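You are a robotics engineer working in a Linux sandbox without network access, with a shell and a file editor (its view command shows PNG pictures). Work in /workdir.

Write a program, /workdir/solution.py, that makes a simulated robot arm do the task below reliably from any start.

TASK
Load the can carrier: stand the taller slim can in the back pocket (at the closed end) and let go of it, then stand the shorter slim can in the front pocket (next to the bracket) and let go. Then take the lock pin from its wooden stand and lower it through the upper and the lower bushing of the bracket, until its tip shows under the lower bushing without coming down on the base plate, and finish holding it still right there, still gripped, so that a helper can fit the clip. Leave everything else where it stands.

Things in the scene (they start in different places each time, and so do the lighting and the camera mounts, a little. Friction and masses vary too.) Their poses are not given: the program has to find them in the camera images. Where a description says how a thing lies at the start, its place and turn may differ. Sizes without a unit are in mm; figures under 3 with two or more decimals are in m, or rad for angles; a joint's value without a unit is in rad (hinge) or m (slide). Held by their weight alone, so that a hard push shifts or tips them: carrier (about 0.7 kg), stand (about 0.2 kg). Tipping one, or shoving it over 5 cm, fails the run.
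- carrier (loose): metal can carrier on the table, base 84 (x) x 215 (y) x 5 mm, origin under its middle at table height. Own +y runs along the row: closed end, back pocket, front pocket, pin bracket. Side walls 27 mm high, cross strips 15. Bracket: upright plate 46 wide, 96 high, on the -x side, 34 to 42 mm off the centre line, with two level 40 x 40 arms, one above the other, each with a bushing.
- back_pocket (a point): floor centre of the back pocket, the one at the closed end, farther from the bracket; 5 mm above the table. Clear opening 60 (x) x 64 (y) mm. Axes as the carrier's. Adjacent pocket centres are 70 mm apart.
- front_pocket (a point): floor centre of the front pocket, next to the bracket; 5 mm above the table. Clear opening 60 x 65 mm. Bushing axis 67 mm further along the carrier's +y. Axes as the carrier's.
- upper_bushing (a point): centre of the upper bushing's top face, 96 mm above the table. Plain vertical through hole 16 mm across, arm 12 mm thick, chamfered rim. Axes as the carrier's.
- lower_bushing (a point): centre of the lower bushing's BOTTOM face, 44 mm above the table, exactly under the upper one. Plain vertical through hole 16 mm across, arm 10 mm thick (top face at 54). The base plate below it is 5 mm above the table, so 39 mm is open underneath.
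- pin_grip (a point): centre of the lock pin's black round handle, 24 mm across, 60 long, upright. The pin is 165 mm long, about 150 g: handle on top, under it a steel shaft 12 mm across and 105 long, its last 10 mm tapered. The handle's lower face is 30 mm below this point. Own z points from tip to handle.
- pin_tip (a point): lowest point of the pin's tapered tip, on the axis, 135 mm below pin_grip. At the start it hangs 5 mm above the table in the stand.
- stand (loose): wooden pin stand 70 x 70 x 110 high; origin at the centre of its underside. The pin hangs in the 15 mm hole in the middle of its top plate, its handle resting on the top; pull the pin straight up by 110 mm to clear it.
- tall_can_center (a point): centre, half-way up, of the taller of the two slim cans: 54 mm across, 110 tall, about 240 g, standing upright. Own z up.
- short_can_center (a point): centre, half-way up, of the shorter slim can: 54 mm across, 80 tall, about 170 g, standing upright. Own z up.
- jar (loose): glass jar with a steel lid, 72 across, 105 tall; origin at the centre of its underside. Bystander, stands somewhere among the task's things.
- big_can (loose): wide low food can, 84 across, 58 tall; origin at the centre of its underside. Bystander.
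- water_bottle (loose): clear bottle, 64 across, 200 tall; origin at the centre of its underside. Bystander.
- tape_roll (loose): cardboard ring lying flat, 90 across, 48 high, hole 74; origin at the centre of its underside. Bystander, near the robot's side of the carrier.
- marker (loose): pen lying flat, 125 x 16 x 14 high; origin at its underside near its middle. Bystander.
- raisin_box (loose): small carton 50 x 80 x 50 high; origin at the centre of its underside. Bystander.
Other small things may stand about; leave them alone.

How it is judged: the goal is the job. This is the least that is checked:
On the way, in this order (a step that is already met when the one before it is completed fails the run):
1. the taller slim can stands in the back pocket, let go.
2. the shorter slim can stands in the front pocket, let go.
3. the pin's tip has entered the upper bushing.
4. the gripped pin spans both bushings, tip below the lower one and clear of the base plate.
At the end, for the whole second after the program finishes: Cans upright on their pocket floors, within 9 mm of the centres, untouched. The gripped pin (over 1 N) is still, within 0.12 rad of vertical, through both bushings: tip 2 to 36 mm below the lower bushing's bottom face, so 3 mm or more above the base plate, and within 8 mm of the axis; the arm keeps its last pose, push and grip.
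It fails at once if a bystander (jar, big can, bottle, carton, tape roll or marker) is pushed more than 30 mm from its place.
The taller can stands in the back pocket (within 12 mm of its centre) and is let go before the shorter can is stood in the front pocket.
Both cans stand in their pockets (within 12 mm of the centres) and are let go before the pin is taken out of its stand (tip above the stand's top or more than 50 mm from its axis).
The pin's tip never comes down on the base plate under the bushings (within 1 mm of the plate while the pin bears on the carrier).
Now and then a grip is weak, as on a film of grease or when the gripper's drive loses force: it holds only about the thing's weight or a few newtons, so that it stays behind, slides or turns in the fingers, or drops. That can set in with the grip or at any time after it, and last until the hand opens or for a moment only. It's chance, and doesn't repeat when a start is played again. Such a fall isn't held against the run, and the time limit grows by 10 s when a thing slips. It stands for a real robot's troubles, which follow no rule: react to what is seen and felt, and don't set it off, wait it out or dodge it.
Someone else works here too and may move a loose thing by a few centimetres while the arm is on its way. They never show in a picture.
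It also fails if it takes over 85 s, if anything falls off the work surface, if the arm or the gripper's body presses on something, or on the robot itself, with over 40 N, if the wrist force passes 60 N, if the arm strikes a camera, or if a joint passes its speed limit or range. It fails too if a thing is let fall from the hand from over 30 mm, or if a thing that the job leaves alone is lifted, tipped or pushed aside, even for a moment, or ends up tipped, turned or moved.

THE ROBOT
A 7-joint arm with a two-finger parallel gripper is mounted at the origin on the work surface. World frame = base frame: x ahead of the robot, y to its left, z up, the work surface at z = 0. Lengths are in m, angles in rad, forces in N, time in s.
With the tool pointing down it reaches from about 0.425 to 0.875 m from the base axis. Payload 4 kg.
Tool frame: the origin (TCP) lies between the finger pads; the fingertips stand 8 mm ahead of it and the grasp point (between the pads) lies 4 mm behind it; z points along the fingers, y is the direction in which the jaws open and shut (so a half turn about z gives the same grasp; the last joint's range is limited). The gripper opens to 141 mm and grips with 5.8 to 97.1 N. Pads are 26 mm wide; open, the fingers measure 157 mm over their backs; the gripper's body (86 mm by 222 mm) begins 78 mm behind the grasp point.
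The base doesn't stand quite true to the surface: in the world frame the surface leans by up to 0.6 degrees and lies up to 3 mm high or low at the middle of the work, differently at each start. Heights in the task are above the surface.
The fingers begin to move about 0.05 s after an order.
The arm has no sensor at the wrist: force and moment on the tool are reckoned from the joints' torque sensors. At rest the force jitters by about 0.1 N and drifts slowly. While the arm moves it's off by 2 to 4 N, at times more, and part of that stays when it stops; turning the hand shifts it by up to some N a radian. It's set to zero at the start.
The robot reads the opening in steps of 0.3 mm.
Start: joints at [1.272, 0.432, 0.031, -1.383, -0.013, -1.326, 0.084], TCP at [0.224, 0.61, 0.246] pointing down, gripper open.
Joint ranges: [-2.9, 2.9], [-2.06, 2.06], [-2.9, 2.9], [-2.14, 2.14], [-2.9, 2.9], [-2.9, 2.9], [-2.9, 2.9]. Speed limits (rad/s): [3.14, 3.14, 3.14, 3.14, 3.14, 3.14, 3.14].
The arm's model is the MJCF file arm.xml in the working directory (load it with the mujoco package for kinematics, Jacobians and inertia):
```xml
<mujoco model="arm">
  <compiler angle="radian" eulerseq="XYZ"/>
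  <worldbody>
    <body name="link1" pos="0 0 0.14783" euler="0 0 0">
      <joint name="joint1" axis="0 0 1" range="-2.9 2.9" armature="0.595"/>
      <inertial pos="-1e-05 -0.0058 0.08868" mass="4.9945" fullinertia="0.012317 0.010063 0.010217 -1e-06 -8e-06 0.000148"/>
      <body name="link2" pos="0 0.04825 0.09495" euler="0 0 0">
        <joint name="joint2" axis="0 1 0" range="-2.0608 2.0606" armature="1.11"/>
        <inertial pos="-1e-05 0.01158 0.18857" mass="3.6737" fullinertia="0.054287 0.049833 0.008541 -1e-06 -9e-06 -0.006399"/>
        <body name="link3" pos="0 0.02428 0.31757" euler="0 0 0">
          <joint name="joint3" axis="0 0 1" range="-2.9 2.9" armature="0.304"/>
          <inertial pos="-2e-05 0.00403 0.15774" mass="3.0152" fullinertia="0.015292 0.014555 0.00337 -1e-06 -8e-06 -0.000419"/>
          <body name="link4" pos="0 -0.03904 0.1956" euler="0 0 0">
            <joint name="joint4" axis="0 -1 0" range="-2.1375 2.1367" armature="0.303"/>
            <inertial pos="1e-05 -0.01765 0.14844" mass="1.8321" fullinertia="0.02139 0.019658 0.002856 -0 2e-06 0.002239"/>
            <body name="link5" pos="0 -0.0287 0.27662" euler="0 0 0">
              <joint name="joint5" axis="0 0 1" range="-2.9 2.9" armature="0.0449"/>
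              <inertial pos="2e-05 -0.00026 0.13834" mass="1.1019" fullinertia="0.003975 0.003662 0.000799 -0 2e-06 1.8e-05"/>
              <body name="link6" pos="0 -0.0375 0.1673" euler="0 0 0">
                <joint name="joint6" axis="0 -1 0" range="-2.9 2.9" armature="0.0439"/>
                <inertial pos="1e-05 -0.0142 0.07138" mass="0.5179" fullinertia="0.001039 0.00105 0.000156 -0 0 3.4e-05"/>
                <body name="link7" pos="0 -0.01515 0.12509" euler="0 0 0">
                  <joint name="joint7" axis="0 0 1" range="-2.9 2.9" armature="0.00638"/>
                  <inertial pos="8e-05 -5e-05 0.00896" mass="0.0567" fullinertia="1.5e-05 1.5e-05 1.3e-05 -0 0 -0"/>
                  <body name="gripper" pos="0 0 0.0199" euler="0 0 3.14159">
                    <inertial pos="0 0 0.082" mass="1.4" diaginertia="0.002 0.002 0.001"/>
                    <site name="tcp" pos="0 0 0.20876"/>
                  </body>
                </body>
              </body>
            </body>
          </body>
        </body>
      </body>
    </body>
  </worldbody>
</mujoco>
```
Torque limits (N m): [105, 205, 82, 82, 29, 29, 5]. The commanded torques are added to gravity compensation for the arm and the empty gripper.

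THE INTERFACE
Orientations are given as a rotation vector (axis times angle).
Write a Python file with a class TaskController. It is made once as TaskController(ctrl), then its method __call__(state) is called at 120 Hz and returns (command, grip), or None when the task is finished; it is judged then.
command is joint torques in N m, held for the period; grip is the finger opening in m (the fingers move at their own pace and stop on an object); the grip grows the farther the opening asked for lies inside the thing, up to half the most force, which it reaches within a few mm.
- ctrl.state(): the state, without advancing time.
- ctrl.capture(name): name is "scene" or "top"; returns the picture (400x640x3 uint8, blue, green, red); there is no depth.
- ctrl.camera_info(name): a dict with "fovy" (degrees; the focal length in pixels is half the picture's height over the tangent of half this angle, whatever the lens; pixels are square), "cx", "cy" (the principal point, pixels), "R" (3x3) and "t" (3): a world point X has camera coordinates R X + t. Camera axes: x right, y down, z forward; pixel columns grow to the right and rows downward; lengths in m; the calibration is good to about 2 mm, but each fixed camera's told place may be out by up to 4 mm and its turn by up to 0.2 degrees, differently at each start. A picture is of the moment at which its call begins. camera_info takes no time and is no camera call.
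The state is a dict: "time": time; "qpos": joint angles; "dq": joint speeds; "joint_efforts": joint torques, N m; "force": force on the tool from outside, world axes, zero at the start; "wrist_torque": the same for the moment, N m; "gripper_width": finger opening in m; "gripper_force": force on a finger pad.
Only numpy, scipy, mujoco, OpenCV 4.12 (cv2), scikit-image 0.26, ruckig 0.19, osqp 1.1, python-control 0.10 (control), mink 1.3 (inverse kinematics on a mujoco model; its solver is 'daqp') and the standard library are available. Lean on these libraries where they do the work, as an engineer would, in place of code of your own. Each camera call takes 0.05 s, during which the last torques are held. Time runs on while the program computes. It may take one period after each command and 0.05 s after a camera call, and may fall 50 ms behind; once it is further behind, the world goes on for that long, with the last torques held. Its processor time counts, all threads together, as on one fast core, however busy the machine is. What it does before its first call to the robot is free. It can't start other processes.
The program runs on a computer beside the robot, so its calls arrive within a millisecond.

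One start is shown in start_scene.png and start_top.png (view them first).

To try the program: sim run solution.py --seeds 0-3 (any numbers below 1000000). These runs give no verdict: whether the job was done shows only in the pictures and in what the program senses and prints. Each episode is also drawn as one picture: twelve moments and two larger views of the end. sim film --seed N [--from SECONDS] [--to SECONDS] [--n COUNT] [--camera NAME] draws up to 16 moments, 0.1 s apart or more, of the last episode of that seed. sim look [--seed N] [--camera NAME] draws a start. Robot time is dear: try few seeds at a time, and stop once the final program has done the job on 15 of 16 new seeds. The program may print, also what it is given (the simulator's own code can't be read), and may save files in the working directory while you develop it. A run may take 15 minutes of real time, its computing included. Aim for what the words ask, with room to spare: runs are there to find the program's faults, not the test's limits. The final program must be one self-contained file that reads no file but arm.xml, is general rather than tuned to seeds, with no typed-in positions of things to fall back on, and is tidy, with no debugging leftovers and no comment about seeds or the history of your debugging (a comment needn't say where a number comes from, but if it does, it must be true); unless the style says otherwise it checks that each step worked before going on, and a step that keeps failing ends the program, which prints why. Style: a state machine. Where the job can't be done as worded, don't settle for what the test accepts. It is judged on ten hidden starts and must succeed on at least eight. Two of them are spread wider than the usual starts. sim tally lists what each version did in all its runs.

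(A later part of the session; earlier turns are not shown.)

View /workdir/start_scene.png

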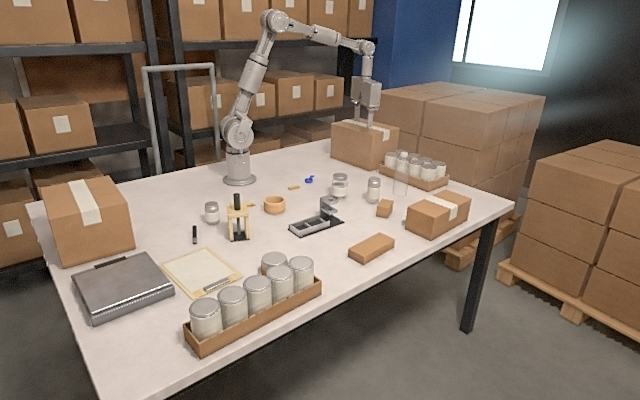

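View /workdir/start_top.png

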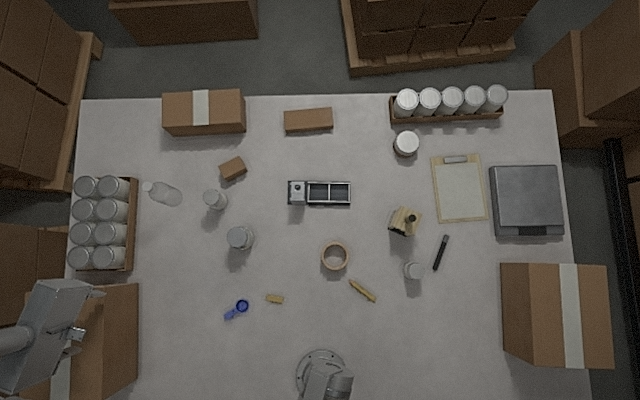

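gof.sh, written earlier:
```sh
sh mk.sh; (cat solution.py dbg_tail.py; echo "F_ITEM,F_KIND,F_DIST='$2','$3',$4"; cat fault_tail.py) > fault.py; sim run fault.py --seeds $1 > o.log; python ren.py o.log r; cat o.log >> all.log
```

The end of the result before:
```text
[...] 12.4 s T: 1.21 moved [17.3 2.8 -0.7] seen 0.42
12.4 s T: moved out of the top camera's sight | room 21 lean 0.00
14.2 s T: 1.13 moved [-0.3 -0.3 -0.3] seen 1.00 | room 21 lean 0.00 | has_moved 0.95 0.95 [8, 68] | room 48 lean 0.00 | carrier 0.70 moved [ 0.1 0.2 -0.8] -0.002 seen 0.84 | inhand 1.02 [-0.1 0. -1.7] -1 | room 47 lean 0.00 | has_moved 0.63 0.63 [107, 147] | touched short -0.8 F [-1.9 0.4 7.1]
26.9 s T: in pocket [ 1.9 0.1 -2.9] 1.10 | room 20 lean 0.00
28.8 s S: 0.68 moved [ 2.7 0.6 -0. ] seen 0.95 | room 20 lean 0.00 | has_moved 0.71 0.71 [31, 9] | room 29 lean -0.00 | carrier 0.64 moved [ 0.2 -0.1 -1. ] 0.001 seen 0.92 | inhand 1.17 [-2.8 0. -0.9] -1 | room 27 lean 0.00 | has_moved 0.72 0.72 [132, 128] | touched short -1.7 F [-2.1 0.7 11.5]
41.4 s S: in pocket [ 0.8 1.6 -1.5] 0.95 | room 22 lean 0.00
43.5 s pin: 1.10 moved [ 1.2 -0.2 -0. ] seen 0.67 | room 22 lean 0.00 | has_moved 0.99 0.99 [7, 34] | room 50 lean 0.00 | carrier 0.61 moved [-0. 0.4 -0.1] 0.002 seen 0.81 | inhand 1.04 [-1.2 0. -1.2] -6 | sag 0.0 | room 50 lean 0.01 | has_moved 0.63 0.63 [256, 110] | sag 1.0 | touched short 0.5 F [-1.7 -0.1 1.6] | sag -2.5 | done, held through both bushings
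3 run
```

```bash
cd /workdir; cat > sm2.sh <<'E'
grep -vE 'TAG|printed|drawn|has_moved|DBG carrier' o.log | sed 's/forces smoothed.*limit)//; s/DBG //; s/^ *//; s/tall_can/T/;s/short_can/S/; s/  */ /g; s/np.float[0-9]*//g; s/array//g' | awk -v k="$1" '/^seed/{print "\n"; on=0; print; next} /^peaks/{print;next} /FAULT/{on=1} on{sub(/ s /," ");printf "%s | ",$0}'
E
sh gof.sh 0,1,6,7 tall_can drop 0.05; sh sm2.sh; sh gof.sh 2,5,9,10 pin drop 0.09; sh sm2.sh
```

```text


seed 0: ran (24.03 s, 5.07 s of it while the program computed)
peaks (: {'wrist_N': 6.06, 'joint_speed': 0.45}
FAULT drop 14.8917 [414.8 133.2 212.4] | 15.1 T: the grip is weak | 15.1 T: set_down | 15.5 T: let_go | 15.5 T: slipped out of the fingers | 15.8 T: search | dropped [] | 18.1 T: can't be found | 18.1 T: search | dropped [] | 19.9 T: can't be found | 19.9 T: search | dropped [] | 21.6 T: giving up: can't be found (3 times) | 

seed 1: ran (84.61 s, 4.03 s of it while the program computed)
peaks (: {'wrist_N': 8.38, 'joint_speed': 0.64}
FAULT drop 14.4167 [ 388.5 -372.5 269.2] | 14.6 T: the grip is weak | 14.6 T: set_down | 15.0 T: let_go | 15.0 T: slipped out of the fingers | 15.3 T: search | dropped [((0.76), ([ 0.4, -0.3, 0. ]), ([0.1, 1. , 0. ])), ((0.76), ([ 0.4, -0.3, 0. ]), ([0.1, 1. , 0. ])), ((0.61), ([0.7, 0.3, 0. ]), ([0.4, 0.9, 0. ])), ((0.59), ([ 0.7, -0. , 0. ]), ([-0.4, 0.9, 0. ]))] | 18.1 T: approach | 19.2 T: room 48 lean -0.80 | 22.4 T: 0.62 moved [ 0. 0.6 -2. ] seen 0.84 | 22.4 T: grasp | 22.4 T: room 50 lean -0.80 | 26.0 T: close | 26.6 T: stand_up | 27.9 T: set_down | 28.6 T: room 36 lean 0.77 | 34.9 T: approach | 36.4 T: room 48 lean 0.00 | 39.2 T: 1.08 moved [-2.1 -3. 1.6] seen 1.00 | 39.2 T: grasp | 39.2 T: room 49 lean 0.00 | 42.0 T: close | 42.4 T: carry | 42.5 T: room 48 lean 0.00 | 45.1 T: aim | 46.0 T: inhand 0.92 [ 0.6 0. -2.8] -3 | 46.0 T: lower | 46.0 T: room 45 lean 0.00 | 49.7 T: touched short -0.9 F [-7. 5.7 9.1] | 49.7 T: release | 50.9 T: check_can | 52.7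 T: in pocket [ 2.1 -0.4 -1.6] 0.96 | 52.7 S: approach | 53.2 S: room 38 lean 0.00 | 54.8 S: 0.86 moved [0.2 0.1 0.5] seen 1.00 | 54.8 S: grasp | 54.8 S: room 38 lean 0.00 | 56.7 S: close | 57.2 S: carry | 57.2 S: room 28 lean 0.00 | 60.6 S: aim | 61.5 S: inhand 1.01 [ 1. 0. -1.1] 3 | 61.5 S: lower | 61.5 S: room 26 lean -0.00 | 65.1 S: touched short 0.0 F [3. 5.5 9.8] | 65.1 S: release | 66.4 S: check_can | 68.5 S: in pocket [1.5 0.7 0. ] 0.73 | 68.5 pin: approach | 69.2 pin: room 21 lean 0.00 | 71.7 pin: 1.15 moved [0. 0. 0.] seen 0.42 | 71.7 pin: grasp | 71.7 pin: room 21 lean 0.00 | 74.4 pin: close | 74.8 pin: carry | 74.9 pin: room 50 lean 0.00 | 77.9 pin: aim | 78.1 pin: inhand 1.05 [ 0.3 -0. -0.6] -2 | 78.1 pin: sag -0.5 | 78.1 pin: lower | 78.1 pin: room 50 lean 0.00 | 79.9 pin: sag -1.5 | 82.3 pin: touched short 0.4 F [-1.9 0.1 0.1] | 82.3 pin: hold | 82.8 pin: sag 0.5 | 83.0 pin: done, held through both bushings | 

seed 6: ran (46.78 s, 3.84 s of it while the program computed)
peaks (: {'wrist_N': 4.4, 'joint_speed': 0.41}
FAULT drop 15.9417 [ 599.5 -183.3 212.3] | 16.5 T: let_go | 16.5 T: slipped out of the fingers | 16.8 T: search | dropped [((0.52), ([ 0.6, -0. , 0. ]), ([0., 0., 1.])), ((0.52), ([ 0.6, -0. , 0. ]), ([0., 0., 1.])), ((0.51), ([ 0.8, -0.2, 0. ]), ([-0.1, -1. , 0. ])), ((0.51), ([ 0.8, -0.2, 0. ]), ([-0.1, -1. , 0. ]))] | 19.7 T: approach | 20.6 T: room 30 lean 0.00 | 23.2 T: 0.58 moved [ 0.9 -0.3 -5.7] seen 1.00 | 23.2 T: grasp | 23.2 T: room 22 lean 0.00 | 25.8 T: close | 26.7 T: the fingers didn't close on it | 27.1 T: approach | 28.1 T: room 22 lean 0.00 | 29.0 T: 0.54 moved [ 0.2 0.3 -2.1] seen 1.00 | 29.0 T: grasp | 29.0 T: room 22 lean 0.00 | 31.7 T: close | 32.6 T: the fingers didn't close on it | 33.0 T: approach | 34.0 T: room 22 lean 0.00 | 34.9 T: 0.53 moved [ 0.1 0.1 -1.3] seen 1.00 | 34.9 T: grasp | 34.9 T: room 22 lean 0.00 | 37.8 T: close | 38.7 T: the fingers didn't close on it | 39.1 T: approach | 40.1 T: room 22 lean 0.00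 | 41.3 T: 0.51 moved [ 0.2 -0.1 -0.9] seen 1.00 | 41.3 T: grasp | 41.3 T: room 22 lean 0.00 | 44.3 T: close | 45.3 T: giving up: the fingers didn't close on it (4 times) | 

seed 7: ran (23.35 s, 3.19 s of it while the program computed)
peaks (: {'wrist_N': 4.45, 'joint_speed': 0.46}
FAULT drop 16.6583 [ 543.8 -189.8 211.3] | 17.2 T: let_go | 17.2 T: slipped out of the fingers | 17.5 T: search | dropped [((0.51), ([0.7, 0.4, 0. ]), ([1. , 0.1, 0. ])), ((0.5), ([0.7, 0.4, 0. ]), ([1. , 0.1, 0. ])), ((0.46), ([ 0.9, -0.3, 0. ]), ([ 0., -1., 0.])), ((0.44), ([0.8, 0.4, 0. ]), ([-1. , -0.1, 0. ]))] | 20.3 T: approach | 21.9 T: giving up: the hand can't get there without touching something | 4 run | 

seed 2: ran (69.46 s, 4.05 s of it while the program computed)
peaks (: {'wrist_N': 11.13, 'joint_speed': 0.64}; upsets: ['T was moved 19 mm at 10.1 s']
FAULT drop 46.75 [509.4 303.2 267.6] | 47.0 pin: the grip is weak | 47.0 pin: set_down | 47.3 pin: room 20 lean 0.00 | 47.3 pin: let_go | 47.3 pin: slipped out of the fingers | 47.6 pin: search | dropped [((0.98), ([0.5, 0.2, 0. ]), ([-0.1, -1. , 0.1])), ((0.97), ([ 0.5, 0.3, -0. ]), ([-0.1, -1. , 0.1])), ((0.59), ([ 0.6, -0.1, 0. ]), ([0.2, 1. , 0.1])), ((0.57), ([ 0.6, -0.1, 0. ]), ([0.4, 0.9, 0.1]))] | 49.4 pin: approach | 50.3 pin: room -4 lean 0.00 | 52.4 pin: 1.00 moved [ 0.5 -0.5 -0.2] seen 0.75 | 52.4 pin: grasp | 52.4 pin: room -5 lean 0.00 | 55.1 pin: close | 56.0 pin: carry | 56.0 pin: room 50 lean -1.51 | 61.8 pin: aim | 62.4 pin: inhand 1.05 [ 1. 0. -4.5] 9 | 62.4 pin: sag -2.0 | 62.4 pin: lower | 62.4 pin: room 49 lean -1.52 | 64.8 pin: sag -0.5 | 67.2 pin: touched short 1.0 F [ 0.6 -1.6 -1.1] | 67.2 pin: hold | 67.6 pin: sag 0.0 | 67.8 pin: done, held through both bushings | 

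seed 5: stopped at 50.57 s: the force at the wrist passed 60 N (50.57 s, 3.67 s of it while the program computed)
peaks (: {'wrist_N': 66.04, 'joint_speed': 0.63}
FAULT drop 42.9583 [ 485.2 -255.8 267.7] | 43.2 pin: the grip is weak | 43.2 pin: set_down | 43.8 pin: room 20 lean 0.00 | 43.8 pin: let_go | 43.8 pin: slipped out of the fingers | 44.1 pin: search | dropped [((0.66), ([0.3, 0.6, 0. ]), ([-1. , -0.1, 0.1])), ((0.65), ([0.3, 0.6, 0. ]), ([-1. , -0.1, 0.1])), ((0.52), ([ 0.5, -0.6, 0. ]), ([0. , 1. , 0.1])), ((0.4), ([ 0.4, -0.3, 0. ]), ([ 0.4, -0.9, 0.1]))] | 46.6 pin: approach | 47.7 pin: room 50 lean 0.40 | 49.7 pin: 0.70 moved [ 0.3 -0.6 2.4] seen 0.78 | 49.7 pin: grasp | 49.7 pin: room 50 lean 0.40 | 

seed 9: ran (77.57 s, 4.5 s of it while the program computed)
peaks (: {'wrist_N': 11.39, 'joint_speed': 0.63}; upsets: ['T was moved 22 mm at 10.8 s']
FAULT drop 54.275 [539.3 164.1 267.6] | 54.5 pin: the grip is weak | 54.5 pin: set_down | 55.1 pin: room 20 lean 0.00 | 55.2 pin: let_go | 55.2 pin: slipped out of the fingers | 55.5 pin: search | dropped [((0.79), ([0.6, 0.1, 0. ]), ([1. , 0.2, 0.1])), ((0.78), ([ 0.6, -0.1, 0. ]), ([-0.2, 1. , 0.1])), ((0.28), ([0.5, 0.1, 0. ]), ([-0.3, 1. , 0.1])), ((0.26), ([0.4, 0.2, 0. ]), ([ 0.5, -0.9, 0.1]))] | 57.4 pin: approach | 58.4 pin: room 50 lean -0.40 | 60.8 pin: 0.81 moved [ 0.2 0.5 -0.3] seen 0.78 | 60.8 pin: grasp | 60.8 pin: room 50 lean -0.40 | 63.6 pin: close | 64.0 pin: carry | 64.1 pin: room 43 lean 1.11 | 70.6 pin: aim | 70.8 pin: inhand 0.89 [ 0.7 -0. -1.1] 2 | 70.8 pin: sag -2.5 | 70.8 pin: lower | 70.8 pin: room 39 lean 1.11 | 72.9 pin: sag 1.0 | 75.3 pin: touched short -0.1 F [-0.9 -3.6 -2.2] | 75.3 pin: hold | 75.7 pin: sag 0.5 | 75.9 pin: done, held through both bushings | 

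seed 10: ran (57.28 s, 3.99 s of it while the program computed)
peaks (: {'wrist_N': 14.4, 'joint_speed': 0.61}
FAULT drop 51.5667 [585.6 268. 268.4] | 51.8 pin: the grip is weak | 51.8 pin: set_down | 52.4 pin: room 20 lean 0.00 | 52.4 pin: let_go | 52.4 pin: slipped out of the fingers | 52.7 pin: search | dropped [((0.86), ([0.6, 0.2, 0. ]), ([-1. , 0.2, 0.1])), ((0.61), ([0.5, 0.2, 0. ]), ([ 1. , -0.2, 0.1])), ((0.3), ([ 0.6, -0.1, 0. ]), ([ 1. , -0.3, 0.1])), ((0.3), ([0.7, 0.4, 0. ]), ([-0.8, -0.6, 0.1]))] | 54.6 pin: approach | 55.7 pin: giving up: the hand can't get there without touching something | 4 run |
```

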